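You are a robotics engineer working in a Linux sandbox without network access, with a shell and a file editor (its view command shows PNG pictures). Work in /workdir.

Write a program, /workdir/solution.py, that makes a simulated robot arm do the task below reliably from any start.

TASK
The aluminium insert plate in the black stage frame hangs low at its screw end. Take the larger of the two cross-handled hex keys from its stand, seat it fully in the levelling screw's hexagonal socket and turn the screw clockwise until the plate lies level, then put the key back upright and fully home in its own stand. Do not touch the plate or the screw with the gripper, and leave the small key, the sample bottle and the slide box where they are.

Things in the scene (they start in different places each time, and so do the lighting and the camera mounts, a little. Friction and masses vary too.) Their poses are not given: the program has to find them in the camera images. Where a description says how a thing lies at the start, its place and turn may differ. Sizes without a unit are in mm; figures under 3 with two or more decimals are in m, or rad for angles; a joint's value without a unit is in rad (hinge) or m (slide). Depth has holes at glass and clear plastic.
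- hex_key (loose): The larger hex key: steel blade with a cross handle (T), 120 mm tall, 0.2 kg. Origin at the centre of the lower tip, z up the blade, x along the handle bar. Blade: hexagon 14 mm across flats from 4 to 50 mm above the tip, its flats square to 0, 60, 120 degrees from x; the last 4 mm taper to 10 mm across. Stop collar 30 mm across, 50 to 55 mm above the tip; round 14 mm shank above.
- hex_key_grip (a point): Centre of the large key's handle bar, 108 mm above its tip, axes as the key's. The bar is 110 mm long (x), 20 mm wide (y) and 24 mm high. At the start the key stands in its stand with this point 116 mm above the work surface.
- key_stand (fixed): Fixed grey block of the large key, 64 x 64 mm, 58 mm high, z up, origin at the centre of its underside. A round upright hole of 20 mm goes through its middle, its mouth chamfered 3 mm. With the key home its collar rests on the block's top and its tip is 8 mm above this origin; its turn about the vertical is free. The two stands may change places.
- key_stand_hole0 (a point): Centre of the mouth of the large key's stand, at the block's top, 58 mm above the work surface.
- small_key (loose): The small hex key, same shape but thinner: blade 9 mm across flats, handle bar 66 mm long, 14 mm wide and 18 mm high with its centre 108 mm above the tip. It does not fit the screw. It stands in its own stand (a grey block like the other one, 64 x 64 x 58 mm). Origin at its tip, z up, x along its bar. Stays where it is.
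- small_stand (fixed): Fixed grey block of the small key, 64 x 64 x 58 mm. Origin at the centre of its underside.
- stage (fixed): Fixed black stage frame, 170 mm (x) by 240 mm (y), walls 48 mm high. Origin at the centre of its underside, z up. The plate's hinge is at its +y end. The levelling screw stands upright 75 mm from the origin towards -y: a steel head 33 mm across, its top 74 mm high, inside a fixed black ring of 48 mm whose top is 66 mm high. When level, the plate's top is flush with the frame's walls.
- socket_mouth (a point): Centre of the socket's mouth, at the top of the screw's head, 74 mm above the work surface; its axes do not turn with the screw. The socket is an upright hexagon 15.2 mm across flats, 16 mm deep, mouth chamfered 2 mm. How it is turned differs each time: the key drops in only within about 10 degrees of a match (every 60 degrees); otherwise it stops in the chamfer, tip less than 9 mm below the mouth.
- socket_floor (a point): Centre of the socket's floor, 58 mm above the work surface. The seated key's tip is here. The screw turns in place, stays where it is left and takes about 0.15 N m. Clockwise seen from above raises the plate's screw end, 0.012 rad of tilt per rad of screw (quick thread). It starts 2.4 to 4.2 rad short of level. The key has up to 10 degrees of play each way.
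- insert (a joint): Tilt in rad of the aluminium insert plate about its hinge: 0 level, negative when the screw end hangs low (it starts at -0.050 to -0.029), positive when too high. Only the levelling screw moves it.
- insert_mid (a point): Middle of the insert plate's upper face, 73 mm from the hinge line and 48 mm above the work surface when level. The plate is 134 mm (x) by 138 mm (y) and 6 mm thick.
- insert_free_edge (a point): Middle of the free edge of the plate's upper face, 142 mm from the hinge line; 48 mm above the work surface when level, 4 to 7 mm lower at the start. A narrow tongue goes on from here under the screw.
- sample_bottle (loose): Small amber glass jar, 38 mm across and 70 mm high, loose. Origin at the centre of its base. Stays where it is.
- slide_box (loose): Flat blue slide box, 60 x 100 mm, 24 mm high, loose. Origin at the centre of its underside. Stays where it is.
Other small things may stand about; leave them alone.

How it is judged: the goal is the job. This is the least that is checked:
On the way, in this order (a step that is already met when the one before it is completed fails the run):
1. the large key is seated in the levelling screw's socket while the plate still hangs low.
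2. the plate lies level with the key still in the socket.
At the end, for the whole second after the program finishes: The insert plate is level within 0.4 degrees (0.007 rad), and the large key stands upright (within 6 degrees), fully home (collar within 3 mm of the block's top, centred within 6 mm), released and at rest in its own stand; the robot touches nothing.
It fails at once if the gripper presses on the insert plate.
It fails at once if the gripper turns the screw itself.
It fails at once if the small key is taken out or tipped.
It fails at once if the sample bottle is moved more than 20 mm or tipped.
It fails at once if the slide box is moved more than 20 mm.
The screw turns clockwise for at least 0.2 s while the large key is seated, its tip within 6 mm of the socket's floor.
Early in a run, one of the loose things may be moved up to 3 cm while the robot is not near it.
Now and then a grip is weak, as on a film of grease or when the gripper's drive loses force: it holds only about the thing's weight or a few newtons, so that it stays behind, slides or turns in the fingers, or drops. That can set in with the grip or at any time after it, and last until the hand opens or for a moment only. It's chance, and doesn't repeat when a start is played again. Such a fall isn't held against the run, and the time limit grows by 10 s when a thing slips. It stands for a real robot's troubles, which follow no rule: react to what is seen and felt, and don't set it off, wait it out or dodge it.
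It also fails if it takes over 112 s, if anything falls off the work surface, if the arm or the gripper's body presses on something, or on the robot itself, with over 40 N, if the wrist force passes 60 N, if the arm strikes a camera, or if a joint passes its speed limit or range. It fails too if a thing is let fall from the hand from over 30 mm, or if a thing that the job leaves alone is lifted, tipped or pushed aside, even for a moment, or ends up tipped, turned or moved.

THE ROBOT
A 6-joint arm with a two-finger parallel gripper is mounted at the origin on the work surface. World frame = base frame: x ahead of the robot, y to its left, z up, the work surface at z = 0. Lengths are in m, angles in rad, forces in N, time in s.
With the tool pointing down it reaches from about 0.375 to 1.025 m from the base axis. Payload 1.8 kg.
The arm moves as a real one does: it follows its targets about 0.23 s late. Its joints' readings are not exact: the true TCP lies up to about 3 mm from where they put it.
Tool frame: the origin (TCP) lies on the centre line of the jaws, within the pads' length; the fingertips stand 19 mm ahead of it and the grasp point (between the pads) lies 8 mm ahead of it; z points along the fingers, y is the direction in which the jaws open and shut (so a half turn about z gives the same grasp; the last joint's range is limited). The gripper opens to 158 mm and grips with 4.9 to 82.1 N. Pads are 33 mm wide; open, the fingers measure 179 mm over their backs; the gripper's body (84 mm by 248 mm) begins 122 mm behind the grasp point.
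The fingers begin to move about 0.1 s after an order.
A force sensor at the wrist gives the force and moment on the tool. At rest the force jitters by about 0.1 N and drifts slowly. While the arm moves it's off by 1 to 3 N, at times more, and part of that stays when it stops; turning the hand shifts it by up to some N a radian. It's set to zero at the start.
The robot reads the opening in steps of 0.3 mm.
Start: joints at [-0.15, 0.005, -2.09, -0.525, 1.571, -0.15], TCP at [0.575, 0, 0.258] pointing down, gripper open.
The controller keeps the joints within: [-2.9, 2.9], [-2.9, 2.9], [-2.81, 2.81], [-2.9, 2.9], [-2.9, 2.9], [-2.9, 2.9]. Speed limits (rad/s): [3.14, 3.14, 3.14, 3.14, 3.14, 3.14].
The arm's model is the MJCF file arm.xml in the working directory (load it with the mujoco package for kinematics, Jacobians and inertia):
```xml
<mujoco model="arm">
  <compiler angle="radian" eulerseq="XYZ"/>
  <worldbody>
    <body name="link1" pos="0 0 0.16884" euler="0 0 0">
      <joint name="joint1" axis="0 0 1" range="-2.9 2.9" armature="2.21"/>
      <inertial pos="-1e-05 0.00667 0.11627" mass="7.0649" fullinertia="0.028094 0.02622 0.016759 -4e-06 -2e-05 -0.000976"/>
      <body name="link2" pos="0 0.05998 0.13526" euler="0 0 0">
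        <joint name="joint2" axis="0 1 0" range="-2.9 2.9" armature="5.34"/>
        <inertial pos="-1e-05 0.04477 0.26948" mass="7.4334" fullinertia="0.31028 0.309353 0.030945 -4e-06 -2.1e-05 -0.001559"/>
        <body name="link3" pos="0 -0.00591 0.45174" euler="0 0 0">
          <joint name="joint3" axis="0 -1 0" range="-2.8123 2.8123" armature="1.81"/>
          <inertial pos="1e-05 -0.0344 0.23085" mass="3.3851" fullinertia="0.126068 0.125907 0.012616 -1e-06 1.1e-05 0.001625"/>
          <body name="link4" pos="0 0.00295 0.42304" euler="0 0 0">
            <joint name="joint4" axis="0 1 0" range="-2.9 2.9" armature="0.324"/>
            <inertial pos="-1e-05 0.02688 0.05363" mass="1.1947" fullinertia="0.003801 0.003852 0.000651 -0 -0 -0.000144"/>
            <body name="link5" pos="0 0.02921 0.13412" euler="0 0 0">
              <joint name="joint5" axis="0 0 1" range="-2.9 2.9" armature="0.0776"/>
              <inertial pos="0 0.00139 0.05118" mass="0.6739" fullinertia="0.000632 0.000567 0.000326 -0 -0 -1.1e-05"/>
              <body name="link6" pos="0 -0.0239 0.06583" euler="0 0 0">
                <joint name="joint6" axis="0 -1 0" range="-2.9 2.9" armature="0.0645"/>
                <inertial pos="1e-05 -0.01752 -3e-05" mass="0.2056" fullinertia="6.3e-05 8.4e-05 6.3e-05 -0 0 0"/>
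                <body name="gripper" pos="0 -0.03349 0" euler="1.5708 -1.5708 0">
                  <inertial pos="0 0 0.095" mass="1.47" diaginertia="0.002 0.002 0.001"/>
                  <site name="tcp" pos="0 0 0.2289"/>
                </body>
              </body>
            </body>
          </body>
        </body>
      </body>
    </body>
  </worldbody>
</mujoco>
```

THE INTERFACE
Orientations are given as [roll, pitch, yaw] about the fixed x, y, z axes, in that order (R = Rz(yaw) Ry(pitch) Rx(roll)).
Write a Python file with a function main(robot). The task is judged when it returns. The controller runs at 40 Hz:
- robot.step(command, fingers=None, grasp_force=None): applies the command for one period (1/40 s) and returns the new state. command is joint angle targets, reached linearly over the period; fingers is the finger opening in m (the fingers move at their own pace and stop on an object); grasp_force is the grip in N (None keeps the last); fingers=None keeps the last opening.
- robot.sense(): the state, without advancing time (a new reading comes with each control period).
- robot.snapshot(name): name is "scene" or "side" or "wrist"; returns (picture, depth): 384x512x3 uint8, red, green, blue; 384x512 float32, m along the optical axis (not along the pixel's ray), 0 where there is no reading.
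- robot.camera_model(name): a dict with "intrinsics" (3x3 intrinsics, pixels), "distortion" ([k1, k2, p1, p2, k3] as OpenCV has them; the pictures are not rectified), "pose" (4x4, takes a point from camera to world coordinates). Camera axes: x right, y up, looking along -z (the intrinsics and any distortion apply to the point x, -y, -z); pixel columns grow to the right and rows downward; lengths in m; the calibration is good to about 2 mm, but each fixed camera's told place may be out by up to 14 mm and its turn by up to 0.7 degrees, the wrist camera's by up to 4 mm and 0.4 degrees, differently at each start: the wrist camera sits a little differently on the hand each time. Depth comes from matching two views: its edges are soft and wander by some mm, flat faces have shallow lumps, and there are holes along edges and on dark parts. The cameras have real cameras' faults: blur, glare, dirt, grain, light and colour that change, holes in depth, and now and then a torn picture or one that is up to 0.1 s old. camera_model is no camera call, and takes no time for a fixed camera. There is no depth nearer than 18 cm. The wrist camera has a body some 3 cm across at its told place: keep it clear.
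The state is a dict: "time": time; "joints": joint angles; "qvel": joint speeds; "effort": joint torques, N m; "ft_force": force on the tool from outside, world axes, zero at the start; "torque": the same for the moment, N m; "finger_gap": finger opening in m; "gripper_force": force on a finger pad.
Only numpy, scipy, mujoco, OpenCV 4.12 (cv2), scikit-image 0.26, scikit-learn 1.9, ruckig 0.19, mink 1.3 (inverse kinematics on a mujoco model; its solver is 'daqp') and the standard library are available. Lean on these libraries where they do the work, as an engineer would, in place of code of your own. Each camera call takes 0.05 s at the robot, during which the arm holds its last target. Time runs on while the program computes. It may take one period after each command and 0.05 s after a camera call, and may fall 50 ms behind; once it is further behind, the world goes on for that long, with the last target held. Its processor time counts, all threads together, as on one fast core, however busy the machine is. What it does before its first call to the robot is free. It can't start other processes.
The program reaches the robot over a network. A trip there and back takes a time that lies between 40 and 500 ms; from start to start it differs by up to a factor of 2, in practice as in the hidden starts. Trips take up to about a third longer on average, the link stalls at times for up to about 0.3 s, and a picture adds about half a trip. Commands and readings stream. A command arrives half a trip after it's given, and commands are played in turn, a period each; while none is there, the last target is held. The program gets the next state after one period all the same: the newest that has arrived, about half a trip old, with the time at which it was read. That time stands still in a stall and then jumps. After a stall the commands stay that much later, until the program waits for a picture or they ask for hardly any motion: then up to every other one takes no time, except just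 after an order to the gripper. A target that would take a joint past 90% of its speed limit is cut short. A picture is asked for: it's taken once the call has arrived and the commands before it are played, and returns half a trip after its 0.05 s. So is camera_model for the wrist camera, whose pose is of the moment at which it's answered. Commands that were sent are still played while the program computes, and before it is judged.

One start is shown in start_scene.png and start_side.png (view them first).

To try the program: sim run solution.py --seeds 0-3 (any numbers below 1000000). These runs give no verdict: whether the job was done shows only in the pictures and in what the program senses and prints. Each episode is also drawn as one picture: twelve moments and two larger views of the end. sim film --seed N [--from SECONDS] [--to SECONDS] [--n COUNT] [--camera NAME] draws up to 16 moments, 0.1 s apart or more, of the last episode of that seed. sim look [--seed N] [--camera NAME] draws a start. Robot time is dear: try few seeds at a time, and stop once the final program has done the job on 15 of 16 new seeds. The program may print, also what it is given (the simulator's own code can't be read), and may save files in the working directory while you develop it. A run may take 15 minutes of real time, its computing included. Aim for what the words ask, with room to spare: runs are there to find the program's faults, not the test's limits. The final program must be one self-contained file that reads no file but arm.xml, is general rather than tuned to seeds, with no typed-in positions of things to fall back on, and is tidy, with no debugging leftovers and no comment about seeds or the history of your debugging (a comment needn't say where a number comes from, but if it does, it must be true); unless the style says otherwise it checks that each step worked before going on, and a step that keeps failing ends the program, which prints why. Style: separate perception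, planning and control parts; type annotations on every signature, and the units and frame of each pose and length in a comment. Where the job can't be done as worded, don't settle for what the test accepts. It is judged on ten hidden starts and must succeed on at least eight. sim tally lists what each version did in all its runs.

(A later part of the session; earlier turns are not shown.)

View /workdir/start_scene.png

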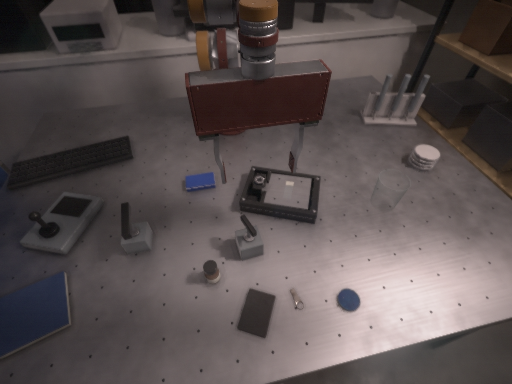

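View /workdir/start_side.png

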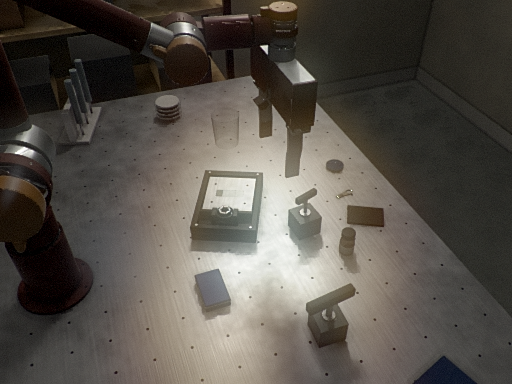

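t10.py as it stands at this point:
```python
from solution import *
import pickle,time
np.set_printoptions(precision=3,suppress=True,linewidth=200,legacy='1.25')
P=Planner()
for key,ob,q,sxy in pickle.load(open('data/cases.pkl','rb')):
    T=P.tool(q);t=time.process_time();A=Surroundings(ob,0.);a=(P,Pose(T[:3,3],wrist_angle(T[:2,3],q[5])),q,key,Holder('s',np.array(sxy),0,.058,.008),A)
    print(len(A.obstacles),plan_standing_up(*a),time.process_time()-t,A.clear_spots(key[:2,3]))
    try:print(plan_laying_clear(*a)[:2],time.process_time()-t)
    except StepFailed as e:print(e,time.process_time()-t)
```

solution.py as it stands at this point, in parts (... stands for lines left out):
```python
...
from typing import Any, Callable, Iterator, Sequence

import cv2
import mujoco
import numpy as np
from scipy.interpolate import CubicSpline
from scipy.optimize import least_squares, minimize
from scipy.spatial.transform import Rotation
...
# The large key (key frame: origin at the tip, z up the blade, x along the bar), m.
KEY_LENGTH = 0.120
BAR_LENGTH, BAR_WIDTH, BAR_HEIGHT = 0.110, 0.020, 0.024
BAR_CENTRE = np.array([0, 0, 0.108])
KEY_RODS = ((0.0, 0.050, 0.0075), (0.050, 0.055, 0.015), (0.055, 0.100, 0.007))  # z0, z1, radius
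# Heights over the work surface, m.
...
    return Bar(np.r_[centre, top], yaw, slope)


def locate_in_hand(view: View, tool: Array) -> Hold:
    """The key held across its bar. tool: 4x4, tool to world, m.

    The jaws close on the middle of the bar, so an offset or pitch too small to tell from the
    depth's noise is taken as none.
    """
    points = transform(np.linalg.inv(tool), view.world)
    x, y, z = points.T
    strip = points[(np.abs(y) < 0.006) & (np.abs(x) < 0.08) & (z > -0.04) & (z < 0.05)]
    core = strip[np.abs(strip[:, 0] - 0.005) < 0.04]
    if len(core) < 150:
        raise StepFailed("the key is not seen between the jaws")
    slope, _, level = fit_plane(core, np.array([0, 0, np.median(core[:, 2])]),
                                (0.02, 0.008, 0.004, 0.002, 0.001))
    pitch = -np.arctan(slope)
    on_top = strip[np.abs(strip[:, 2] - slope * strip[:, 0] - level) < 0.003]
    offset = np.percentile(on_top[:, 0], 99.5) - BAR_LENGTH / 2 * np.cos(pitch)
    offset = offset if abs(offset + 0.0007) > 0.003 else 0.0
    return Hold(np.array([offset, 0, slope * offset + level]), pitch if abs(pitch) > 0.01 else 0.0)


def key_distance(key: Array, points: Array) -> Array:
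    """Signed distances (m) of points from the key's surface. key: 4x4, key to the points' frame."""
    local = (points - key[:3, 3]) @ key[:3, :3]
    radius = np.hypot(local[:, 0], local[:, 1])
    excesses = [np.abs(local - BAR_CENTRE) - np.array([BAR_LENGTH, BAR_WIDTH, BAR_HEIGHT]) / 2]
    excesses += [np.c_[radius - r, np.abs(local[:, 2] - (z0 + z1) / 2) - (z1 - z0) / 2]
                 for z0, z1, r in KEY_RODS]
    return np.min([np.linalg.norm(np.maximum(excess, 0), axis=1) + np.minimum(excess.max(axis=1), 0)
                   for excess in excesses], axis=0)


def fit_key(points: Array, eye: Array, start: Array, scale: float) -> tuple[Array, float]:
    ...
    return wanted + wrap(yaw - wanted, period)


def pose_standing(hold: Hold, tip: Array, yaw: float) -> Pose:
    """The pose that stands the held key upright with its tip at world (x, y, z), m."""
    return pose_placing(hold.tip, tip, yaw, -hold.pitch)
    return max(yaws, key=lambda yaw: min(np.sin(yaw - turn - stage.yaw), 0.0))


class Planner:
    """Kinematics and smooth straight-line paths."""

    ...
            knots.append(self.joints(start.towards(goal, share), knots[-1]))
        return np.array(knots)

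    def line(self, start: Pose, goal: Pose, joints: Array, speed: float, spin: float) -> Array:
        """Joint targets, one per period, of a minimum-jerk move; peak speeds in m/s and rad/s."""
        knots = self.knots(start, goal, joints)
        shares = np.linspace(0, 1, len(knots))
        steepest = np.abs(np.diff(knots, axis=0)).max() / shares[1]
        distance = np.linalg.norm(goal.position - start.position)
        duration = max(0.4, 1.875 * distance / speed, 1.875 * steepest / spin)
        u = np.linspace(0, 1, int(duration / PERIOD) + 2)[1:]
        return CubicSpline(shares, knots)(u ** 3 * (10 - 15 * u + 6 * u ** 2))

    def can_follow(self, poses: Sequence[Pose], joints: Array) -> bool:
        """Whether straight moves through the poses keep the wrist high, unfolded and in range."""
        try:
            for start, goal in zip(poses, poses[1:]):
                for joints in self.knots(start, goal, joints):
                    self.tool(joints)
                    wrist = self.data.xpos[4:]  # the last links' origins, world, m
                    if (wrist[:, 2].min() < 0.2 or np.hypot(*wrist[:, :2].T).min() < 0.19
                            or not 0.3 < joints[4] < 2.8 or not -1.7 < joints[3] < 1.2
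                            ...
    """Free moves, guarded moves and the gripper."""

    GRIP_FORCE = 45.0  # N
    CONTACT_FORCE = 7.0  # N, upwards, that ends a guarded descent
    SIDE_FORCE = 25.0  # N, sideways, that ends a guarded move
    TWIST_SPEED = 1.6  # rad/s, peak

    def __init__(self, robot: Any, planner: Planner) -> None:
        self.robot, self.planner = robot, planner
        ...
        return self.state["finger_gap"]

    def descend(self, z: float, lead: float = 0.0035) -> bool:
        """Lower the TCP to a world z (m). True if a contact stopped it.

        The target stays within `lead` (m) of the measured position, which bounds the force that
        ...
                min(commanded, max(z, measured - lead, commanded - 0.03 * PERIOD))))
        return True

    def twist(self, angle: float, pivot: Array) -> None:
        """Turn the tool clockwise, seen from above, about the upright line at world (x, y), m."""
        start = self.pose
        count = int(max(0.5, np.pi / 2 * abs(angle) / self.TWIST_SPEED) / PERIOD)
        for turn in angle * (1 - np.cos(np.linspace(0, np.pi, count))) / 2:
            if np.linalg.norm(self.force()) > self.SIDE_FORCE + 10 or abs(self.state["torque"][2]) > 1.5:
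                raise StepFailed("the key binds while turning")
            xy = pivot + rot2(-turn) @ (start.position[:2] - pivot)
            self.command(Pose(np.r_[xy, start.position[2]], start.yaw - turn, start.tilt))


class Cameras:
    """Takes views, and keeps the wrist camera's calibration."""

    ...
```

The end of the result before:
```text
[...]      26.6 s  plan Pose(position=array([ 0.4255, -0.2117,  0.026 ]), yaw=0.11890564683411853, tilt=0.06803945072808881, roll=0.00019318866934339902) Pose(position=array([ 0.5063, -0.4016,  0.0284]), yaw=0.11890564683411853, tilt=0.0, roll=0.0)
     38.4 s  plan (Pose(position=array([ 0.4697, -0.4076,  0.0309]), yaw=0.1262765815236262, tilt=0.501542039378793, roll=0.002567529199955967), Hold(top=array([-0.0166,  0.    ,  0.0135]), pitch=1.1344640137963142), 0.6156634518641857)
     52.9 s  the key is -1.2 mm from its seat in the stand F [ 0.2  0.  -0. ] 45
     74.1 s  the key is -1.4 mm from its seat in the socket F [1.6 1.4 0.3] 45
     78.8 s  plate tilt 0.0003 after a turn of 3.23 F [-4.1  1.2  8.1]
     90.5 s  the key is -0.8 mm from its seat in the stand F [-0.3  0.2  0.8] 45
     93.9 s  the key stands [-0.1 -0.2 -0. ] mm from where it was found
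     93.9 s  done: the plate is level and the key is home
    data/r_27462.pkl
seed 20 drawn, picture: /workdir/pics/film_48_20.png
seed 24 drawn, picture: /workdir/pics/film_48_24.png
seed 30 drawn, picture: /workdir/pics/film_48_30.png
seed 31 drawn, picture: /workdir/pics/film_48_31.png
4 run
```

```bash
cd /workdir; sim film --seed 31 --from 19 --to 56 --n 16 --camera side; sim film --seed 24 --from 55 --to 76 --n 12 --camera scene; cat solution.py | sed -n '/^class Job/,$p'
```

```text
picture: /workdir/pics/part_0_31.png
picture: /workdir/pics/part_1_24.png
class Job:
    """The steps of the job, each with its check."""

    CLEAR_Z = 0.170  # m, world z of the TCP at which the fingertips pass over the keys
    CLEAR_TIP = 0.145  # m, height at which the carried key's tip does
    LOOK_ABOVE = 0.042  # m from a bar's top up to the TCP, to look at it
    GRASP_DEPTH = 0.014  # m from a bar's top down to the grasp point
    LEVEL_AIM = 0.002  # rad of plate tilt
    SLACK = 0.33  # rad that a newly seated key turns before the screw follows
    ATTEMPTS = 6

    def __init__(self, robot: Any, planner: Planner) -> None:
        self.arm = Arm(robot, planner)
        self.cameras = Cameras(robot, self.arm)
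        self.survey = Survey([self.cameras.fixed("scene"), self.cameras.fixed("side")])
        self.stage, self.home_bar = self.survey.stage(), self.survey.large_key()
        self.socket_yaw: float | None  # of a normal to its flats; None once it may have turned
        self.tilt: float | None  # of the plate; None once it may have changed
        self.socket, self.socket_yaw, self.tilt = self.inspect_stage()
        self.stand, self.stand_view = self.inspect_stand()
        self.bar: Bar | None = self.home_bar  # the last sighting, if untouched since
        self.key_place: Holder | None = self.stand  # the hole the key is known to be in
        self.hold: Hold | None = None
        self.grip = BAR_SIDES
        self.stand_yaw = self.home_bar.yaw  # of the tool putting the key into the stand

    def run(self) -> None:
        """Do the job, setting the key down and taking it afresh whenever a step fails."""
        for _ in range(self.ATTEMPTS):
            try:
                self.free_hand()
                if self.key_place is None:
                    self.rescue_key()
                if not self.is_level() or self.key_place is not self.stand:
                    self.grasp_key()
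                    self.level_plate()
                    self.set_in_stand()
                    self.release()
                self.check_home()
                self.say("done: the plate is level and the key is home")
                return
            except StepFailed as failure:
                self.say(f"setback: {failure}")
        raise StepFailed("too many setbacks")

    def say(self, text: str) -> None:
        """Print a line of the log."""
        print(f"{self.arm.state['time']:5.1f} s  {text}")

    def travel(self, goal: Pose, z: float) -> None:
        """Send a move to a pose that goes sideways only with the TCP at or above a world z (m)."""
        arm = self.arm
        if np.linalg.norm(goal.position[:2] - arm.pose.position[:2]) > 0.02:
            if arm.pose.position[2] < z - 0.004:
                arm.move(arm.pose.at_z(z), speed=0.3)
            if goal.position[2] < z - 0.004:
                arm.move(goal.at_z(z))
        arm.move(goal)

    # Looking.

    def see_socket(self) -> tuple[Array, float, View]:
        """The socket's world (x, y) in m, the yaw of its flats, and the view used."""
        def measure(view: View) -> list[float]:
            xy, yaw = locate_socket(view, self.stage.screw)
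            return [*xy, np.cos(6 * yaw), np.sin(6 * yaw)]
        self.arm.settle()
        (x, y, cos, sin), view = self.cameras.confirmed(measure, [0.0007, 0.0007, 0.3, 0.3])
        return np.array([x, y]), np.arctan2(sin, cos) / 6, view

    def see_tilt(self) -> float:
        """The plate's tilt."""
        return self.cameras.confirmed(lambda view: [plate_tilt(view, self.stage)], [0.0015])[0][0]

    def see_bar(self, guess: Bar) -> tuple[Bar, View]:
        """Go above the standing key; its bar, and the view used."""
        def measure(view: View) -> list[float]:
            bar = locate_bar(view, guess)
            return [*bar.centre, bar.yaw, bar.slope]
        above = Pose(guess.centre + [0, 0, self.LOOK_ABOVE], guess.yaw)
        self.travel(above, max(self.CLEAR_Z, above.position[2]))
        self.arm.settle()
        reading, view = self.cameras.confirmed(measure, [0.0008, 0.0008, 0.001, 0.02, 0.02])
        return Bar(reading[:3], *reading[3:]), view

    def grips_key(self) -> bool:
        """Whether the jaws are shut on something as wide as the key."""
        return self.arm.opening == 0 and abs(self.arm.state["finger_gap"] - self.grip.width) < 0.005

    def see_hold(self) -> None:
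        """Measure how the key sits in the hand."""
        def measure(view: View) -> list[float]:
            if self.grip is BAR_SIDES:
                hold = locate_in_hand(view, self.arm.tool())
            else:
                hold = locate_by_ends(view, self.arm.tool(), self.hold)
            return [*hold.top, hold.pitch]
        self.require_key()
        known = [] if self.hold is None else [np.r_[self.hold.top, self.hold.pitch]]
        reading, _ = self.cameras.confirmed(measure, [0.002, 0.002, 0.001, 0.015], known)
        self.require_key()
        hold = Hold(reading[:3], reading[3])
        if self.hold is not None and np.linalg.norm(hold.tip - self.hold.tip) > 0.002:
            self.say(f"the key's tip has moved {(1000 * (hold.tip - self.hold.tip)).round(1)} mm in the hand")
        self.hold = hold

    def require_key(self) -> None:
        """Fail if the jaws do not hold the key."""
        if not self.grips_key():
            raise StepFailed("the key is not between the jaws")

    def tip(self) -> Array:
        """World (x, y, z) of the held key's tip, m."""
        return transform(self.arm.tool(), self.hold.tip)

    def inspect_stage(self) -> tuple[Holder, float, float]:
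        """The socket, the yaw of its flats and the plate's tilt, seen from two opposite sides."""
        yaw = yaw_for_wrist(self.stage.yaw + np.pi / 2, np.pi, self.stage.screw, -np.pi / 2)
        sightings = []
        for side in (yaw, yaw - np.pi):
            self.travel(Pose(np.r_[self.stage.screw, self.CLEAR_Z], side), self.CLEAR_Z)
            sightings.append(self.see_socket())
        places, flats, views = zip(*sightings)
        self.cameras.calibrate(*views, places[1] - places[0], SOCKET_MOUTH)
        stages = [align_stage(view, replace(self.stage, screw=xy)) for xy, view in zip(places, views)]
        tilt = np.mean([plate_tilt(view, stage) for view, stage in zip(views, stages)])
        self.stage = Stage(np.mean(places, axis=0), np.mean([stage.yaw for stage in stages]))
        floor = np.mean([view.floor(self.stage.screw) for view in views])
        self.say(f"socket at {self.stage.screw.round(4)}, plate tilt {tilt:.4f}")
        return (Holder("socket", self.stage.screw, floor, SOCKET_MOUTH, SOCKET_FLOOR),
                flats[0] + wrap(flats[1] - flats[0], HEX) / 2, tilt)

    def inspect_stand(self) -> tuple[Holder, View]:
        """The large key's stand, from the key that stands in it, and the view used."""
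        yaw = yaw_for_wrist(self.home_bar.yaw, np.pi, self.home_bar.centre[:2], 0.0)
        self.home_bar, view = self.see_bar(replace(self.home_bar, yaw=yaw))
        xy = self.home_bar.centre[:2]
        self.say(f"large key at {xy.round(4)}")
        return Holder("stand", xy, view.floor(xy), STAND_TOP, HOME_TIP), view

    def look_past_key(self) -> None:
        """Measure the plate and the socket's turn from beside the screw, the key held clear."""
        yaw = yaw_for_wrist(self.stage.yaw + np.pi / 2, 2 * np.pi, self.socket.xy, 0.0)
        wrist = wrist_angle(self.socket.xy, yaw)
        yaw += wrist - np.clip(wrist, -2.5, 2.5)
        tip = self.socket.point(self.CLEAR_TIP) - np.r_[rot2(yaw) @ [0.08, 0], 0]
        self.carry(pose_standing(self.hold, tip, yaw))
        _, self.socket_yaw, _ = self.see_socket()
        self.tilt = self.see_tilt()
        self.say(f"plate tilt {self.tilt:.4f}, seen from beside the screw")

    # Handling the key.

    def grasp_key(self) -> None:
        """Grip the middle of the bar of the key that stands in a hole."""
        arm, place, bar = self.arm, self.key_place, self.bar
        if bar is None:
            wrist = -1.25 if place is self.socket and not self.is_level() else 0.0
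            bar = self.see_standing_key(wrist)
        along = rot2(bar.yaw)[:, 0]
        xy = bar.centre[:2]
        if place is self.socket:  # the key may lean there; closing the jaws rights it sideways
            xy = place.xy + along * (along @ (xy - place.xy))
        # The floor's offset is an error of the arm or of the camera: split the difference.
        z = bar.centre[2] + place.floor / 2 + GRASP_AHEAD - self.GRASP_DEPTH
        grasp = Pose(np.r_[xy, z], bar.yaw)
        arm.opening, self.grip, self.bar = BAR_SIDES.opening, BAR_SIDES, None
        self.stand_yaw = self.home_bar.yaw
        arm.move(grasp.at_z(arm.pose.position[2] - 0.008))
        arm.move(grasp, speed=0.1)
        arm.settle()
        arm.tare()
        arm.set_fingers(0.0)
        self.require_firm_grip()
        self.see_hold()
        if self.hold.pitch:
            arm.move(pose_standing(self.hold, self.tip(), bar.yaw), speed=0.05, spin=0.3)

    def see_standing_key(self, wrist: float) -> Bar:
        """The bar of the key in its hole, seen with the last joint near an angle."""
        place, self.key_place = self.key_place, None
        yaw = self.arm.pose.yaw + (0.0 if self.grip is BAR_SIDES else np.pi / 2)
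        yaw = yaw_for_wrist(yaw, np.pi, place.xy, wrist)
        bar, _ = self.see_bar(Bar(np.r_[place.xy, place.seat + KEY_LENGTH], yaw))
        self.key_place = place
        return bar

    def require_firm_grip(self) -> None:
        """Fail if the pads press with much less than the ordered force."""
        if self.arm.state["gripper_force"] < 0.7 * Arm.GRIP_FORCE:
            raise StepFailed(f"the grip is weak ({self.arm.state['gripper_force']:.0f} N)")

    def withdraw(self) -> None:
        """Draw the key out of its hole, checking part way that it comes along."""
        arm, place, before = self.arm, self.key_place, self.hold
        if place is None:
            return
        self.require_firm_grip()
        arm.move(arm.pose.shifted([0, 0, 0.009]), speed=0.05)
        arm.settle(0.005, 1.0)
        self.see_hold()
        if abs(self.hold.top[2] - before.top[2]) > 0.002:
            raise StepFailed(f"the key stays behind in the {place.name}")
        self.require_firm_grip()
        self.key_place = None
        arm.move(arm.pose.shifted([0, 0, self.CLEAR_TIP - place.seat - 0.009]), speed=0.25)

    def carry(self, goal: Pose) -> None:
        """Take the key out of its hole, if it is in one, and to a pose over everything."""
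        self.withdraw()
        self.travel(goal, goal.position[2])

    def shortfall(self, place: Holder) -> float:
        """How far the held key's tip is above its seat in a hole, m."""
        return self.tip()[2] - place.point(place.seat)[2]

    def approach(self, place: Holder, yaw: float) -> None:
        """Bring the key down, upright at a yaw, to rest just over a hole's mouth."""
        self.see_hold()
        self.arm.move(pose_standing(self.hold, place.point(place.mouth + 0.005), yaw), speed=0.2)
        self.arm.settle(0.001)
        self.require_key()
        self.arm.tare()

    def press_home(self, place: Holder, overtravel: float = 0.001) -> bool:
        """Lower the key to its seat, or until it is felt to stop. True if it is then fully in."""
        arm = self.arm
        arm.descend(arm.tool()[2, 3] - self.shortfall(place) - overtravel)
        self.see_hold()
        short = self.shortfall(place)
        self.say(f"the key is {1000 * short:.1f} mm from its seat in the {place.name} F {self.arm.force().round(1)} {self.arm.state['gripper_force']:.0f}")
        if short < 0.004:
            self.key_place = place
        return short < 0.002

    def ease_sideways(self) -> None:
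        """Shift the tool the way a hole's chamfer pushes the key."""
        push = self.arm.force()[:2]
        shift = push / max(np.linalg.norm(push), 4.0) * 0.0012
        self.arm.move(self.arm.pose.shifted([*shift, 0]))

    def seat_key(self) -> None:
        """Bring the key to the socket and seat it, trying other turns if it stops in the chamfer."""
        if self.socket_yaw is None:
            self.look_past_key()
        yaw = plan_seating_yaw(self.stage, self.socket_yaw, self.SLACK - self.tilt / TILT_PER_TURN)
        self.carry(pose_standing(self.hold, self.socket.point(self.CLEAR_TIP), yaw))
        self.approach(self.socket, yaw)
        self.socket_yaw = None
        for turn in (0.05, 0.25, 0.3, 0.3):
            before = self.hold
            if self.press_home(self.socket, 0.0015):
                return
            if np.linalg.norm(self.hold.tip - before.tip) > 0.003:
                if self.socket.contains(self.tip()) and self.shortfall(self.socket) < 0.010:
                    self.key_place = self.socket
                raise StepFailed("the key slides in the hand as it is pressed in")
            self.ease_sideways()
            self.arm.twist(turn, transform(self.arm.pose.matrix, self.hold.tip)[:2])
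        raise StepFailed("the key does not go into the socket")

    def is_level(self) -> bool:
        """Whether the plate was last seen level."""
        return self.tilt is not None and abs(self.tilt) < self.LEVEL_AIM

    def turn_screw(self) -> None:
        """Turn the seated key until the plate is seen to be level, or cannot be seen."""
        arm, slack, direction = self.arm, self.SLACK, 1
        for _ in range(4):
            wanted = -self.tilt / TILT_PER_TURN
            if wanted * direction < 0:
                direction, slack = -direction, 2 * KEY_PLAY
            wrist = arm.target[5]
            turn = np.clip(wanted + direction * slack, -WRIST_LIMIT - wrist, WRIST_LIMIT - wrist)
            if abs(turn) < 0.1:
                raise StepFailed("the wrist is at the end of its range")
            self.tilt, slack = None, 0.0
            arm.twist(turn, transform(arm.pose.matrix, self.hold.tip)[:2])
            arm.settle(0.01, 1.0)
            try:
                self.tilt = self.see_tilt()
            except StepFailed:
                break
            self.say(f"plate tilt {self.tilt:.4f} after a turn of {turn:.2f} F {self.arm.force().round(1)}")
            if self.is_level():
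                break
        arm.twist(-direction * KEY_PLAY / 2, transform(arm.pose.matrix, self.hold.tip)[:2])

    def level_plate(self) -> None:
        """Seat the key and turn the screw until the plate is seen to be level."""
        for _ in range(3):
            if self.tilt is None:
                self.look_past_key()
            if self.is_level():
                return
            if self.key_place is not self.socket:
                self.seat_key()
            self.turn_screw()
        raise StepFailed("the plate does not come level")

    def set_in_stand(self) -> None:
        """Carry the key to its stand and lower it home."""
        arm, stand, yaw = self.arm, self.stand, self.stand_yaw
        if self.grip is BAR_SIDES:
            yaw = yaw_for_wrist(yaw, np.pi, stand.xy, np.clip(arm.target[5], -1.2, 1.2))
        self.carry(pose_standing(self.hold, stand.point(self.CLEAR_TIP), yaw))
        self.approach(stand, yaw)
        seat_z = arm.tool()[2, 3] - self.shortfall(stand)
        for _ in range(3):
            if not arm.descend(seat_z + stand.mouth - stand.seat - 0.009, lead=0.005):
                break
            self.ease_sideways()
        else:
            raise StepFailed("the key does not go into its stand")
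        self.require_key()
        self.key_place = stand
        arm.move(arm.pose.at_z(seat_z + 0.004), speed=0.08)
        self.press_home(stand)

    def release(self) -> None:
        """Open the jaws and rise clear of the key."""
        arm = self.arm
        arm.set_fingers(self.grip.opening)
        self.hold = None
        arm.move(arm.pose.shifted([0, 0, 0.048 + 0.012 * abs(np.sin(arm.pose.tilt))]), speed=0.2)
        if arm.pose.tilt or arm.pose.roll:
            arm.move(Pose(np.r_[arm.pose.position[:2], max(arm.pose.position[2], self.CLEAR_Z)], arm.pose.yaw), spin=1.2)

    def check_home(self) -> None:
        """See that the key stands upright and fully home."""
        bar = self.see_standing_key(np.clip(self.arm.target[5], -1.2, 1.2))
        error = bar.centre - self.home_bar.centre
        self.say(f"the key stands {(1000 * error).round(1)} mm from where it was found")
        if abs(error[2]) > 0.002 or np.linalg.norm(error[:2]) > 0.0055 or abs(bar.slope) > 0.06:
            self.grasp_key()
            self.set_in_stand()
            raise StepFailed("the key was not fully home")

    # Recovery.

    def free_hand(self) -> None:
        """If the jaws are shut, leave the key in the hole it is in, or in its stand, and let go."""
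        if self.arm.opening > 0:
            return
        if self.grips_key() and self.hold is not None:
            if self.key_place is None:
                self.set_in_stand()
            elif self.shortfall(self.key_place) > 0.003:
                self.press_home(self.key_place)
        self.release()

    def look_closely(self, key: Array) -> tuple[Array, View]:
        """Go above a loose key; its refined pose (4x4, key to (x, y, height), m) and the view."""
        xy = transform(key, SHANK.point)[:2]
        yaw = yaw_for_wrist(np.arctan2(key[1, 0], key[0, 0]) + np.pi / 2, np.pi, xy, 0.0)
        z = max(self.CLEAR_Z, transform(key, BAR_CENTRE)[2] + 0.07)
        self.travel(Pose(np.r_[xy, z], yaw), z)
        self.arm.opening = FULL_OPENING
        self.arm.settle(0.001)
        view = self.cameras.wrist()
        return refit_key(view.near(xy, 0.12, 0.005, z - 0.03), view.eye, key), view

    def search_key(self) -> tuple[Array, list[View]]:
        """Look for the lost key, first where it left the hand.

        Returns its pose (4x4, key to (x, y, height), m) and the views taken, the nearest last.
        """
        arm, views = self.arm, []
        lost = arm.planner.tool(arm.last_pressed)[:2, 3]
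        between = (self.stand.xy + self.socket.xy) / 2
        for xy, wrist in ((lost, np.clip(arm.target[5], -1.0, 1.0)), (between, 1.5),
                          (self.stand.xy, -1.5), (self.socket.xy, -1.5)):
            self.travel(Pose(np.r_[xy, RESCUE_Z], wrist_angle(xy, wrist)), self.CLEAR_Z + 0.05)
            arm.opening = FULL_OPENING
            arm.settle(0.002)
            try:
                views.append(self.cameras.wrist())
                new = self.survey.new_points(views[-1].solid_points(), self.stand)
                key, view = self.look_closely(find_loose_key(new, views[-1].eye))
                return key, [*views, view]
            except StepFailed as failure:
                self.say(f"searching: {failure}")
        raise StepFailed("the key cannot be found")

    def pick_up(self, grasp: Pose, grip: Grip) -> None:
        """Take the fallen key with a planned grasp."""
        arm = self.arm
        arm.opening, self.grip, self.hold = grip.opening, grip, None
        self.travel(grasp.shifted([0, 0, 0.012]), max(self.CLEAR_Z, grasp.position[2] + 0.07))
        arm.settle(0.003)
        arm.tare()
        arm.descend(grasp.position[2], lead=0.006)
        arm.set_fingers(0.0)
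        self.require_key()
        self.require_firm_grip()

    def rescue_key(self) -> None:
        """Find the lost key and, unless it stands in a hole, put it back into its stand."""
        arm = self.arm
        seen, views = self.search_key()
        key = views[-1].unlevelled(seen)
        self.say(f"the key's tip is at {key[:3, 3].round(3)}, its axis along {key[:3, 2].round(2)}")
        for place in (self.stand, self.socket):
            if place.contains(key[:3, 3]) and seen[2, 3] < place.seat + 0.01 and key[2, 2] > 0.98:
                self.key_place, self.grip = place, BAR_SIDES
                self.bar, _ = self.see_bar(Bar(transform(seen, np.array([0, 0, KEY_LENGTH])),
                                               yaw_for_wrist(arm.pose.yaw + np.pi / 2, np.pi, place.xy, 0.0)))
                return
        earlier = self.stand_view.solid_points()
        earlier = earlier[np.linalg.norm(earlier[:, :2] - self.stand.xy, axis=1) > 0.065]
        points = np.concatenate([earlier, *(view.solid_points() for view in views)])[::2]
        around = Surroundings(points[key_distance(seen, points) > 0.007], key[2, 3] - seen[2, 3])
        plan = plan_standing_up(arm.planner, arm.pose, arm.target, key, self.stand, around)
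        if plan is None:
            self.say("the key is hemmed in: moving it to a clear spot")
            grasp, place, key = plan_laying_clear(arm.planner, arm.pose, arm.target, key,
                                                  self.stand, around)
            self.say(f"plan {grasp} {place}")
            self.pick_up(grasp, SHANK)
            self.travel(place.shifted([0, 0, 0.008]), self.CLEAR_Z)
            arm.settle(0.005)
            arm.descend(place.position[2], lead=0.006)
            arm.set_fingers(SHANK.opening)
            seen, view = self.look_closely(key)
            around.floor = view.floor(seen[:2, 3])
            plan = plan_standing_up(arm.planner, arm.pose, arm.target, view.unlevelled(seen),
                                    self.stand, around)
            if plan is None:
                raise StepFailed("the fallen key cannot be stood up from where it lies")
        self.say(f"plan {plan}")
        grasp, hold, self.stand_yaw = plan
        self.pick_up(grasp, BAR_ENDS)
        self.hold = hold
        arm.move(grasp.at_z(RESCUE_Z), speed=0.3)
        self.set_in_stand()
        self.release()


def main(robot: Any) -> None:
    try:
        Job(robot, Planner()).run()
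    except StepFailed as failure:
        print(f"Stopped: {failure}")
```

View /workdir/pics/part_0_31.png

View /workdir/pics/part_1_24.png

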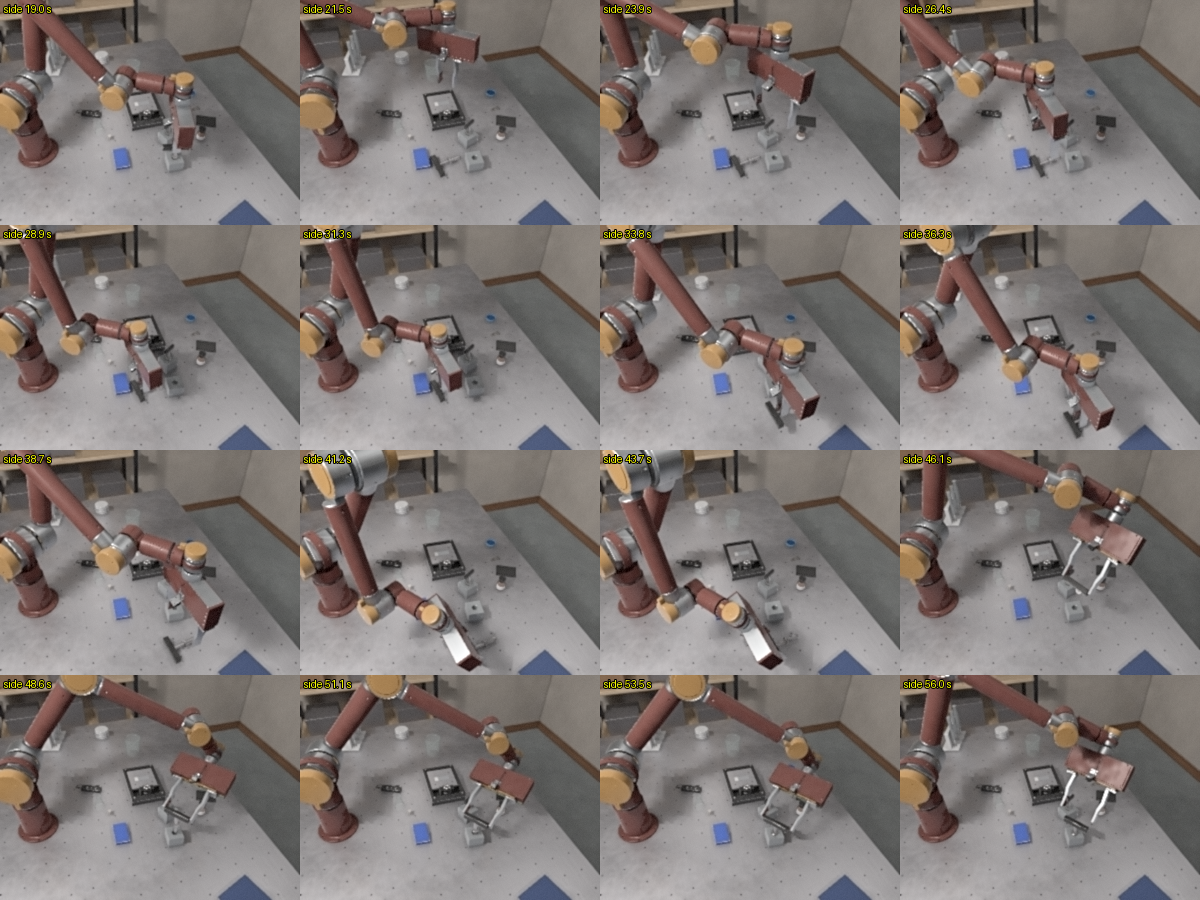

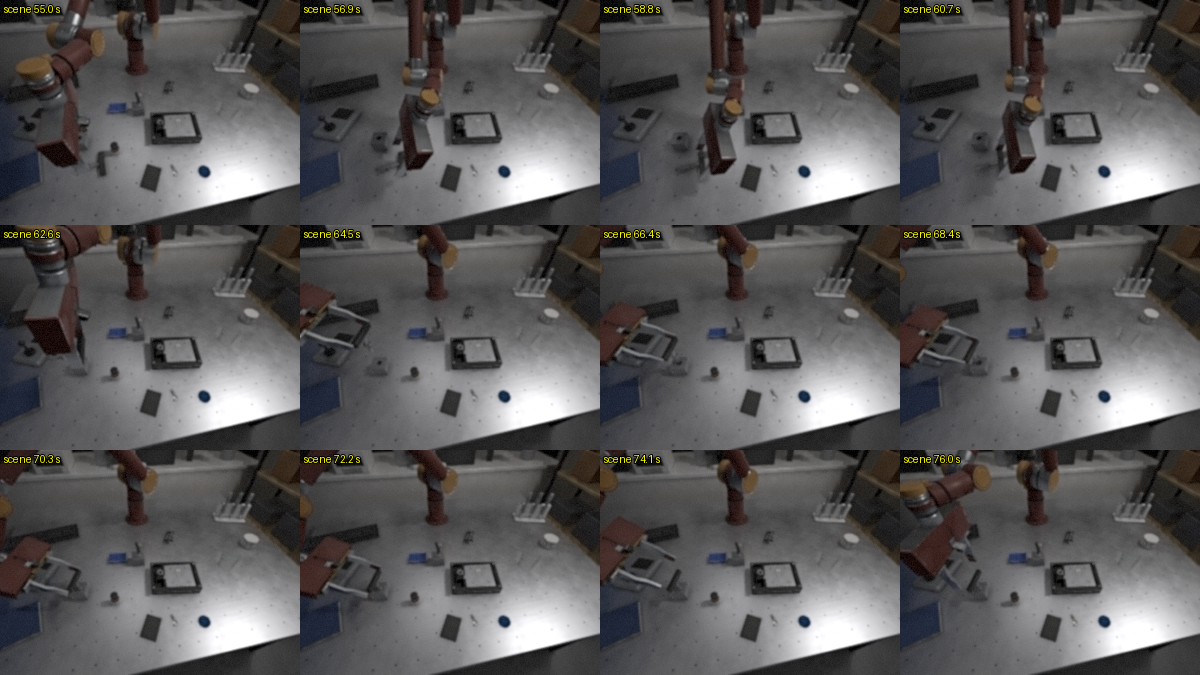

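```bash
cd /workdir; cat > edit5.py <<'E'
s=open('solution.py').read()
def rep(a,b,new):
    global s
    i=s.index(a);j=s.index(b,i) if b else len(s);s=s[:i]+new+s[j:]
def sub(a,b):
    global s
    assert a in s,a
    s=s.replace(a,b)
sub("import mujoco\nimport numpy as np\n","import mink\nimport mujoco\nimport numpy as np\nimport ruckig\n")
rep('def locate_in_hand','def key_distance','''def locate_in_hand(view: View, tool: Array) -> Hold:
    """The key held across its bar. tool: 4x4, tool to world, m.

    The jaws close on the middle of the bar, so an offset or pitch too small to tell from the
    depth's noise is taken as none.
    """
    to_tool = np.linalg.inv(tool)
    points, eye = transform(to_tool, view.world), transform(to_tool, view.pose[:3, 3])
    x, y, z = points.T
    strip = points[(np.abs(y) < 0.006) & (np.abs(x) < 0.08) & (z > -0.04) & (z < 0.05)]
    core = strip[np.abs(strip[:, 0] - 0.005) < 0.04]
    if len(core) < 150:
        raise StepFailed("the key is not seen between the jaws")
    slope, _, level = fit_plane(core, np.array([0, 0, np.median(core[:, 2])]),
                                (0.02, 0.008, 0.004, 0.002, 0.001))
    pitch = -np.arctan(slope)

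    # The bar's end lies between the last reading on its top and the first one past it.
    half = BAR_LENGTH / 2 * np.cos(pitch)
    on_top = strip[np.abs(strip[:, 2] - slope * strip[:, 0] - level) < 0.003]
    least = np.percentile(on_top[:, 0], 99.5) - half
    end_z = level + slope * half
    past = points[z > end_z + 0.03]
    past = eye + (past - eye) * (end_z - eye[2]) / (past[:, 2:] - eye[2])
    past = past[(np.abs(past[:, 1]) < 0.006) & (past[:, 0] > 0.02), 0]
    most = np.sort(past)[5] - half if len(past) > 5 else np.inf
    offset = 0.0 if least < 0.0025 and most > -0.0025 else (least + min(most, least + 0.003)) / 2
    return Hold(np.array([offset, 0, slope * offset + level]), pitch if abs(pitch) > 0.01 else 0.0)


''')
rep('class Planner:','    def knots','''def progress(speed: float) -> Array:
    """Shares of a move from rest to rest, one per period, jerk-limited; speed in moves per s."""
    limits, trajectory = ruckig.InputParameter(1), ruckig.Trajectory(1)
    limits.current_position, limits.target_position = [0.0], [1.0]
    limits.max_velocity, limits.max_acceleration = [speed], [speed / 0.35]
    limits.max_jerk = [speed / 0.07]
    limits.minimum_duration = 0.4
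    ruckig.Ruckig(1).calculate(limits, trajectory)
    times = np.linspace(0, trajectory.duration, int(trajectory.duration / PERIOD) + 2)[1:]
    return np.array([trajectory.at_time(time)[0][0] for time in times])


class Planner:
    """Kinematics and smooth straight-line paths."""

    JOINT_SPEED = 2.2  # rad/s, peak
    JOINT_MARGIN = 0.03  # rad kept from the ends of the range

    def __init__(self) -> None:
        self.model = mujoco.MjModel.from_xml_path("arm.xml")
        self.arm = mink.Configuration(self.model)
        self.task = mink.FrameTask("tcp", "site", position_cost=1.0, orientation_cost=1.0)

    def tool(self, joints: Array) -> Array:
        """4x4, tool to world, m."""
        self.arm.update(joints)
        return self.arm.get_transform_frame_to_world("tcp", "site").as_matrix()

    def joints(self, pose: Pose, nearby: Array) -> Array:
        """The joint angles for a pose, starting from those of a nearby pose."""
        self.task.set_target(mink.SE3.from_matrix(pose.matrix))
        self.arm.update(nearby)
        for _ in range(15):
            velocity = mink.solve_ik(self.arm, [self.task], 1.0, "daqp", damping=1e-8, limits=[])
            self.arm.integrate_inplace(velocity, 1.0)
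            if (np.abs(self.arm.q) > self.model.jnt_range[:, 1] - self.JOINT_MARGIN).any():
                break
            if np.abs(self.task.compute_error(self.arm)).max() < 2e-5:
                return self.arm.q
        raise StepFailed("a pose is out of the arm's range")

''')
rep('    def line(','    def can_follow','''    def line(self, start: Pose, goal: Pose, joints: Array, speed: float, spin: float) -> Array:
        """Joint targets, one per period, of a straight move; peak speeds in m/s and rad/s."""
        knots = self.knots(start, goal, joints)
        shares = np.linspace(0, 1, len(knots))
        steepest = np.abs(np.diff(knots, axis=0)).max() / shares[1]
        distance = np.linalg.norm(goal.position - start.position)
        cruise = max(distance / speed, steepest / spin, 0.01)  # s, at peak speed throughout
        return CubicSpline(shares, knots)(progress(1 / cruise))

''')
sub("self.data.xpos[4:]","self.arm.data.xpos[4:]")
rep('    def twist','class Cameras','''    def twist(self, angle: float, pivot: Array) -> None:
        """Turn the tool clockwise, seen from above, about the upright line at world (x, y), m."""
        start = self.pose
        for turn in angle * progress(self.TWIST_SPEED / abs(angle)):
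            if (np.linalg.norm(self.force()) > self.BINDING_FORCE
                    or abs(self.state["torque"][2]) > self.BINDING_TORQUE):
                raise StepFailed("the key binds while turning")
            xy = pivot + rot2(-turn) @ (start.position[:2] - pivot)
            self.command(Pose(np.r_[xy, start.position[2]], start.yaw - turn, start.tilt))


''')
sub("that ends a guarded move\n    TWIST_SPEED = 1.6  # rad/s, peak\n","that ends a guarded descent\n    BINDING_FORCE, BINDING_TORQUE = 35.0, 1.5  # N and N m that end a twist\n    TWIST_SPEED = 1.3  # rad/s, peak\n")
sub("Lower the TCP to a world z (m). True if a contact stopped it.","Lower the TCP to a world z (m). True if it was stopped on the way.")

# the job
rep('        self.survey = Survey([self','    def run','''        self.stage: Stage
        self.socket: Holder
        self.socket_yaw: float | None  # of a normal to its flats; None once it may have turned
        self.tilt: float | None  # of the plate; None once it may have changed
        self.stand: Holder
        self.home_bar: Bar  # the key's bar as it was found
        self.stand_view: View
        self.survey = self.find_things()
        self.bar: Bar | None = self.home_bar  # the last sighting, if untouched since
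        self.key_place: Holder | None = self.stand  # the hole the key is known to be in
        self.hold: Hold | None = None
        self.grip = BAR_SIDES
        self.stand_yaw = self.home_bar.yaw  # of the tool putting the key into the stand

''')
sub("                if not self.is_level() or self.key_place is not self.stand:","                if not self.is_level() or self.key_place is not self.stand:")
sub('''        raise StepFailed("too many setbacks")''','''        raise StepFailed(f"{self.ATTEMPTS} attempts have failed")''')
rep('    def inspect_stage','    def look_past_key','''    def find_things(self) -> Survey:
        """Survey the scene and look closely at stage and key, with more views after a failure."""
        start = self.arm.pose
        views = [self.cameras.fixed("scene"), self.cameras.fixed("side")]
        for attempt in range(3):
            survey = Survey(views)
            try:
                self.inspect_stage(survey.stage(), 0.45 * attempt)
                self.inspect_stand(survey.large_key(), 0.45 * attempt)
                return survey
            except StepFailed as failure:
                self.say(f"setback: {failure}")
            self.travel(start.shifted([0.05 * attempt, 0, 0.12]), self.CLEAR_Z)
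            self.arm.settle()
            views = [*views, self.cameras.fixed("scene"), self.cameras.wrist(), self.cameras.wrist()]
        raise StepFailed("the stage and the large key cannot both be found")

    def inspect_stage(self, guess: Stage, aside: float) -> None:
        """Measure socket and plate from two opposite sides, turned aside by an angle."""
        self.stage = guess
        yaw = yaw_for_wrist(guess.yaw + np.pi / 2 + aside, np.pi, guess.screw, -np.pi / 2)
        yaw -= min(wrist_angle(guess.screw, yaw), -0.4) - wrist_angle(guess.screw, yaw)
        yaw -= max(wrist_angle(guess.screw, yaw), -2.7) - wrist_angle(guess.screw, yaw)
        sightings = []
        for side in (yaw, yaw - np.pi):
            self.travel(Pose(np.r_[guess.screw, self.CLEAR_Z], side), self.CLEAR_Z)
            sightings.append(self.see_socket())
        places, flats, views = zip(*sightings)
        if np.linalg.norm(places[1] - places[0]) > 0.02 or abs(wrap(flats[1] - flats[0], HEX)) > 0.15:
            raise StepFailed("the two views of the socket disagree")
        self.cameras.calibrate(*views, places[1] - places[0], SOCKET_MOUTH)
        stages = [align_stage(view, Stage(xy, guess.yaw)) for xy, view in zip(places, views)]
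        self.tilt = np.mean([plate_tilt(view, stage) for view, stage in zip(views, stages)])
        self.stage = Stage(np.mean(places, axis=0), np.mean([stage.yaw for stage in stages]))
        floor = np.mean([view.floor(self.stage.screw) for view in views])
        self.socket = Holder("socket", self.stage.screw, floor, SOCKET_MOUTH, SOCKET_FLOOR)
        self.socket_yaw = flats[0] + wrap(flats[1] - flats[0], HEX) / 2
        self.say(f"socket at {self.stage.screw.round(4)} m, plate tilt {self.tilt:.4f} rad")

    def inspect_stand(self, guess: Bar, aside: float) -> None:
        """Measure the large key, and by it its stand, looking turned aside by an angle."""
        yaw = yaw_for_wrist(guess.yaw + aside, np.pi, guess.centre[:2], 0.0)
        self.home_bar, self.stand_view = self.see_bar(replace(guess, yaw=yaw))
        xy = self.home_bar.centre[:2]
        self.stand = Holder("stand", xy, self.stand_view.floor(xy), STAND_TOP, HOME_TIP)
        self.say(f"large key at {xy.round(4)} m")

''')
sub('''        yaw -= min(wrist_angle(guess.screw, yaw), -0.4) - wrist_angle(guess.screw, yaw)
        yaw -= max(wrist_angle(guess.screw, yaw), -2.7) - wrist_angle(guess.screw, yaw)
''','''        yaw = yaw_within(yaw, guess.screw, -2.7, -0.4)
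''')
sub('''        wrist = wrist_angle(self.socket.xy, yaw)
        yaw += wrist - np.clip(wrist, -2.5, 2.5)
''','''        yaw = yaw_within(yaw, self.socket.xy, -2.5, 2.5)
''')
sub('''def pose_standing''','''def yaw_within(yaw: float, xy: Array, low: float, high: float) -> float:
    """The nearest yaw that over world (x, y), m, keeps the last joint between two angles."""
    return np.clip(yaw, wrist_angle(xy, 0.0) - high, wrist_angle(xy, 0.0) - low)


def pose_standing''')
sub('''            self.say(f"the key's tip has moved {(1000 * (hold.tip - self.hold.tip)).round(1)} mm in the hand")
''','''            moved = 1000 * (hold.tip - self.hold.tip)
            self.say(f"the key's tip has moved {moved.round(1)} mm in the tool frame")
''')
sub('''        grasp = Pose(np.r_[xy, z], bar.yaw)
''','''        grasp = Pose(np.r_[xy, z], self.nearest_yaw(bar.yaw, xy))
''')
sub('''arm.pose.position[2] - 0.008))
''','''arm.pose.position[2] - 0.008))
        arm.settle(0.1)
''')
sub("self.tip(), bar.yaw)","self.tip(), grasp.yaw)")
sub('''    # Looking.
''','''    def nearest_yaw(self, yaw: float, xy: Array) -> float:
        """A yaw, modulo a half turn, that over world (x, y), m, needs little turning and is in range."""
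        return yaw_for_wrist(yaw, np.pi, xy, np.clip(self.arm.target[5], -1.25, 1.25))

    # Looking.
''')
sub("yaw = yaw_for_wrist(yaw, np.pi, stand.xy, np.clip(arm.target[5], -1.2, 1.2))","yaw = self.nearest_yaw(yaw, stand.xy)")
sub('''        self.require_firm_grip()
        arm.move(arm.pose.shifted([0, 0, 0.009])''','''        self.require_firm_grip()
        if before.top[2] > 0.005:
            raise StepFailed("the key hangs too low in the jaws to be carried")
        arm.move(arm.pose.shifted([0, 0, 0.009])''')
sub('''        self.say(f"the key is {1000 * short:.1f} mm from its seat in the {place.name} F {self.arm.force().round(1)} {self.arm.state['gripper_force']:.0f}")
''','''        self.say(f"the key is {1000 * short:.1f} mm above its seat in the {place.name}, "
                 f"pressing with {arm.force()[2]:.0f} N")
''')
sub('''        """Lower the key to its seat, or until it is felt to stop. True if it is then fully in."""''','''        """Lower the key until it is felt to stop, at most an overtravel (m) past its seat.

        True if it is then fully in.
        """''')
rep('''            if np.linalg.norm(self.hold.tip - before.tip) > 0.003:''','''        raise StepFailed("the key does not go into the socket")''','''            if np.linalg.norm(self.hold.tip - before.tip) > 0.003:
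                self.key_place = None
                self.approach(self.socket, self.arm.pose.yaw)
            else:
                self.ease_sideways()
                self.twist_key(turn)
''')
sub('''    def seat_key''','''    def twist_key(self, angle: float) -> None:
        """Turn the key clockwise about its own axis."""
        self.arm.twist(angle, transform(self.arm.pose.matrix, self.hold.tip)[:2])

    def seat_key''')
sub("arm.twist(turn, transform(arm.pose.matrix, self.hold.tip)[:2])","self.twist_key(turn)")
sub("arm.twist(-direction * KEY_PLAY / 2, transform(arm.pose.matrix, self.hold.tip)[:2])","self.twist_key(-direction * KEY_PLAY / 2)  # unload the flats, so that the key lifts freely")
sub('''after a turn of {turn:.2f} F {self.arm.force().round(1)}")''','''rad after a turn of {turn:.2f} rad")''')
sub('{self.tilt:.4f}, seen from','{self.tilt:.4f} rad, seen from')
sub('''            except StepFailed:
                break
            self.say(f"plate''','''            except StepFailed as failure:
                self.say(f"the plate cannot be measured past the fingers: {failure}")
                break
            self.say(f"plate''')
sub('''        self.require_key()
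        self.key_place = stand
        arm.move(arm.pose.at_z(seat_z + 0.004), speed=0.08)
        self.press_home(stand)
''','''        self.see_hold()
        if not stand.contains(self.tip()):
            raise StepFailed("the key has missed its stand's hole")
        self.key_place = stand
        arm.move(arm.pose.at_z(arm.tool()[2, 3] - self.shortfall(stand) + 0.004), speed=0.05)
        if not self.press_home(stand):
            raise StepFailed("the key stops short in its stand")
''')
sub('''        seat_z = arm.tool()[2, 3] - self.shortfall(stand)
''','''        entered = arm.tool()[2, 3] - self.tip()[2] + stand.point(stand.mouth - 0.009)[2]  # TCP z, m
''')
sub("arm.descend(seat_z + stand.mouth - stand.seat - 0.009, lead=0.005)","arm.descend(entered, lead=0.005)")
rep('''        arm.move(arm.pose.shifted([0, 0, 0.048 +''','    def check_home','''        arm.move(arm.pose.shifted([0, 0, 0.048 if self.grip is BAR_SIDES else 0.06]), speed=0.2)
        if arm.pose.tilt or arm.pose.roll:
            upright = Pose(arm.pose.position, arm.pose.yaw)
            arm.move(upright.at_z(max(upright.position[2], self.CLEAR_Z)), spin=1.2)

''')
sub('''            self.say(f"plan {grasp} {place}")\n''','');sub('''        self.say(f"plan {plan}")\n''','')
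sub('''                self.bar, _ = self.see_bar(Bar(transform(seen, np.array([0, 0, KEY_LENGTH])),
                                               yaw_for_wrist(arm.pose.yaw + np.pi / 2, np.pi, place.xy, 0.0)))
''','''                yaw = self.nearest_yaw(np.arctan2(key[1, 0], key[0, 0]), place.xy)
                self.bar, _ = self.see_bar(Bar(transform(seen, KEY_TOP), yaw))
''')
sub("np.array([0, 0, KEY_LENGTH])","KEY_TOP")
sub("BAR_CENTRE = np.array([0, 0, 0.108])","BAR_CENTRE, KEY_TOP = np.array([0, 0, 0.108]), np.array([0, 0, KEY_LENGTH])")
sub('''        self.say(f"the key's tip is at {key[:3, 3].round(3)}, its axis along {key[:3, 2].round(2)}")''','''        self.say(f"the key's tip is at {key[:3, 3].round(3)} m, its z along {key[:3, 2].round(2)}")''')
sub('''        bar = self.see_standing_key(np.clip(self.arm.target[5], -1.2, 1.2))
''','''        bar = self.see_standing_key(np.clip(self.arm.target[5], -1.25, 1.25))
''')
sub('''        self.see_hold()
        self.arm.move(pose_standing(self.hold, place.point(place.mouth + 0.005), yaw), speed=0.2)''','''        self.see_hold()
        self.arm.move(pose_standing(self.hold, place.point(place.mouth + 0.005), yaw), speed=0.16)''')
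sub("place.seat - 0.009]), speed=0.25)","place.seat - 0.009]), speed=0.2)")
sub('''def main(robot: Any) -> None:
''','''def main(robot: Any) -> None:
    """Run the job; if a step keeps failing, stop and say why."""
    planner = Planner()
''');sub("Job(robot, Planner())","Job(robot, planner)")
open('solution.py','w').write(s)
E
python edit5.py; OMP_NUM_THREADS=1 python t10.py; cat > t11.py <<'E'
import re,pickle,glob
src=open('solution.py').read().replace("    offset = 0.0 if least","    print(f'({least*1000:.1f},{most*1000:.1f})',end=' ')\n    offset = 0.0 if least")
import types,sys;m=types.ModuleType('s');sys.modules['s']=m;exec(src,m.__dict__);P=m.Planner()
for f in glob.glob('data/r_*'):
    o=pickle.load(open(f,'rb'))
    for s in o['shots']:
        if abs(s['s']['finger_gap']-.02)<.002:
            T=P.tool(s['s']['joints']);m.locate_in_hand(m.View(s['im'],s['d'],o['model'],T@o['mount']),T)
    print()
print([len(m.progress(v))/40 for v in (100,10,5,2,1,.3)])
E
python t11.py; awk 'length>100{print FILENAME":"FNR": "length}' solution.py
cat > verify.py <<'E'

# dev only: independent look at the plate with the empty hand after the job
_run=Job.run
def run(self):
    _run(self);self.arm.opening=FULL_OPENING
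    self.travel(Pose(np.r_[self.stage.screw,.17],self.stage.yaw+np.pi/2),.17);self.arm.settle()
    v=self.cameras.wrist();p=v.near(self.stage.screw,.2,.04,.056);x,y=self.stage.local(p).T
    k=(abs(x)<.058)&(y>.04)&(y<.16)&~((abs(x)<.047)&(abs(y-.1)<.02))
    print('VERIFY height-tilt %.4f slope-tilt %.4f'%(plate_tilt(v,self.stage),-fit_plane(np.c_[x,y,p[:,2]][k],np.array([0,0,.048]),(.004,.002))[1]))
Job.run=run
E
cat > force.py <<'E'

# dev only: exercise the fallback branches
_st=Job.see_tilt;_n=[]
def see_tilt(self):
    if not _n: _n.append(1);raise StepFailed('forced')
    return _st(self)
Job.see_tilt=see_tilt
_is=Job.inspect_stand
def inspect_stand(self,g,a):
    if a==0: raise StepFailed('forced')
    _is(self,g,a);self.tilt+=0.006;self.socket_yaw+=0.4
Job.inspect_stand=inspect_stand
E
cat verify.py >> force.py
```

```text
1877 None 0.02959649799999997 [array([0.604, 0.041]), array([ 0.664, -0.019]), array([0.644, 0.111])]
(Pose(position=array([0.469, 0.029, 0.025]), yaw=-0.5268386731519337, tilt=0.06921574237784811, roll=0.003358610282367497), Pose(position=array([0.599, 0.038, 0.027]), yaw=-1.3268386731519337, tilt=0.0, roll=0.0)) 0.8999238220000001
2563 (Pose(position=array([ 0.592, -0.143,  0.029]), yaw=-1.5416637685244943, tilt=0.6761130545357155, roll=-0.004222498128114457), Hold(top=array([-0.017, -0.   ,  0.01 ]), pitch=0.9599310885968813), -1.8600672167827135) 0.025864609999999955 [array([ 0.726, -0.296]), array([ 0.456, -0.306]), array([ 0.786, -0.236])]
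(Pose(position=array([ 0.593, -0.18 ,  0.025]), yaw=-1.5416637685244945, tilt=0.06524781633770016, roll=-0.004222498128114457), Pose(position=array([ 0.723, -0.301,  0.027]), yaw=-1.5416637685244945, tilt=0.0, roll=0.0)) 0.07814100999999996
2801 None 0.035735046000000104 [array([ 0.498, -0.371]), array([ 0.228, -0.361]), array([ 0.598, -0.321])]
the fallen key cannot be grasped where it lies 0.05444971800000009
(-1.9,0.5) (-1.5,1.1) (-2.0,-0.1) (-1.5,0.5) (-2.0,-0.1) (-1.9,1.6) (-1.4,0.5) (-2.0,-0.1) (-1.4,0.5) (-1.5,2.2) (-1.8,-0.1) (-1.9,-0.1) (-1.8,0.5) 
(-2.0,0.5) (-1.6,0.5) (-1.6,0.5) (-2.0,-0.1) (-2.5,-0.7) (-2.5,-0.7) (-2.0,1.0) (-2.0,-0.1) (-2.4,-0.1) (-2.5,-0.7) (-2.0,-0.1) (-2.0,1.0) (-2.4,-0.7) 
(-1.5,0.3) (-1.1,1.5) (-1.0,2.1) (-1.0,2.1) (-1.4,0.9) (-1.5,2.1) (-1.3,0.6) (-1.5,-0.0) (-1.8,1.8) (-1.3,1.2) (-1.4,1.8) (-1.8,1.2) (-1.8,1.8) (-1.3,2.4) 
(0.3,2.8) (0.4,2.2) (0.3,3.4) (-1.0,1.0) (-0.9,1.0) (-0.8,2.2) (-1.3,2.2) (-0.8,1.6) (-0.8,1.6) (-0.9,2.2) (-0.9,2.8) (-0.9,2.8) (-1.3,1.6) 
[0.425, 0.625, 0.775, 1.075, 1.55, 3.9]
solution.py:118: 101
solution.py:382: 105
solution.py:456: 101
solution.py:754: 101
solution.py:758: 107
solution.py:765: 104
solution.py:1012: 105
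solution.py:1086: 101
solution.py:1099: 102
solution.py:1230: 101
```

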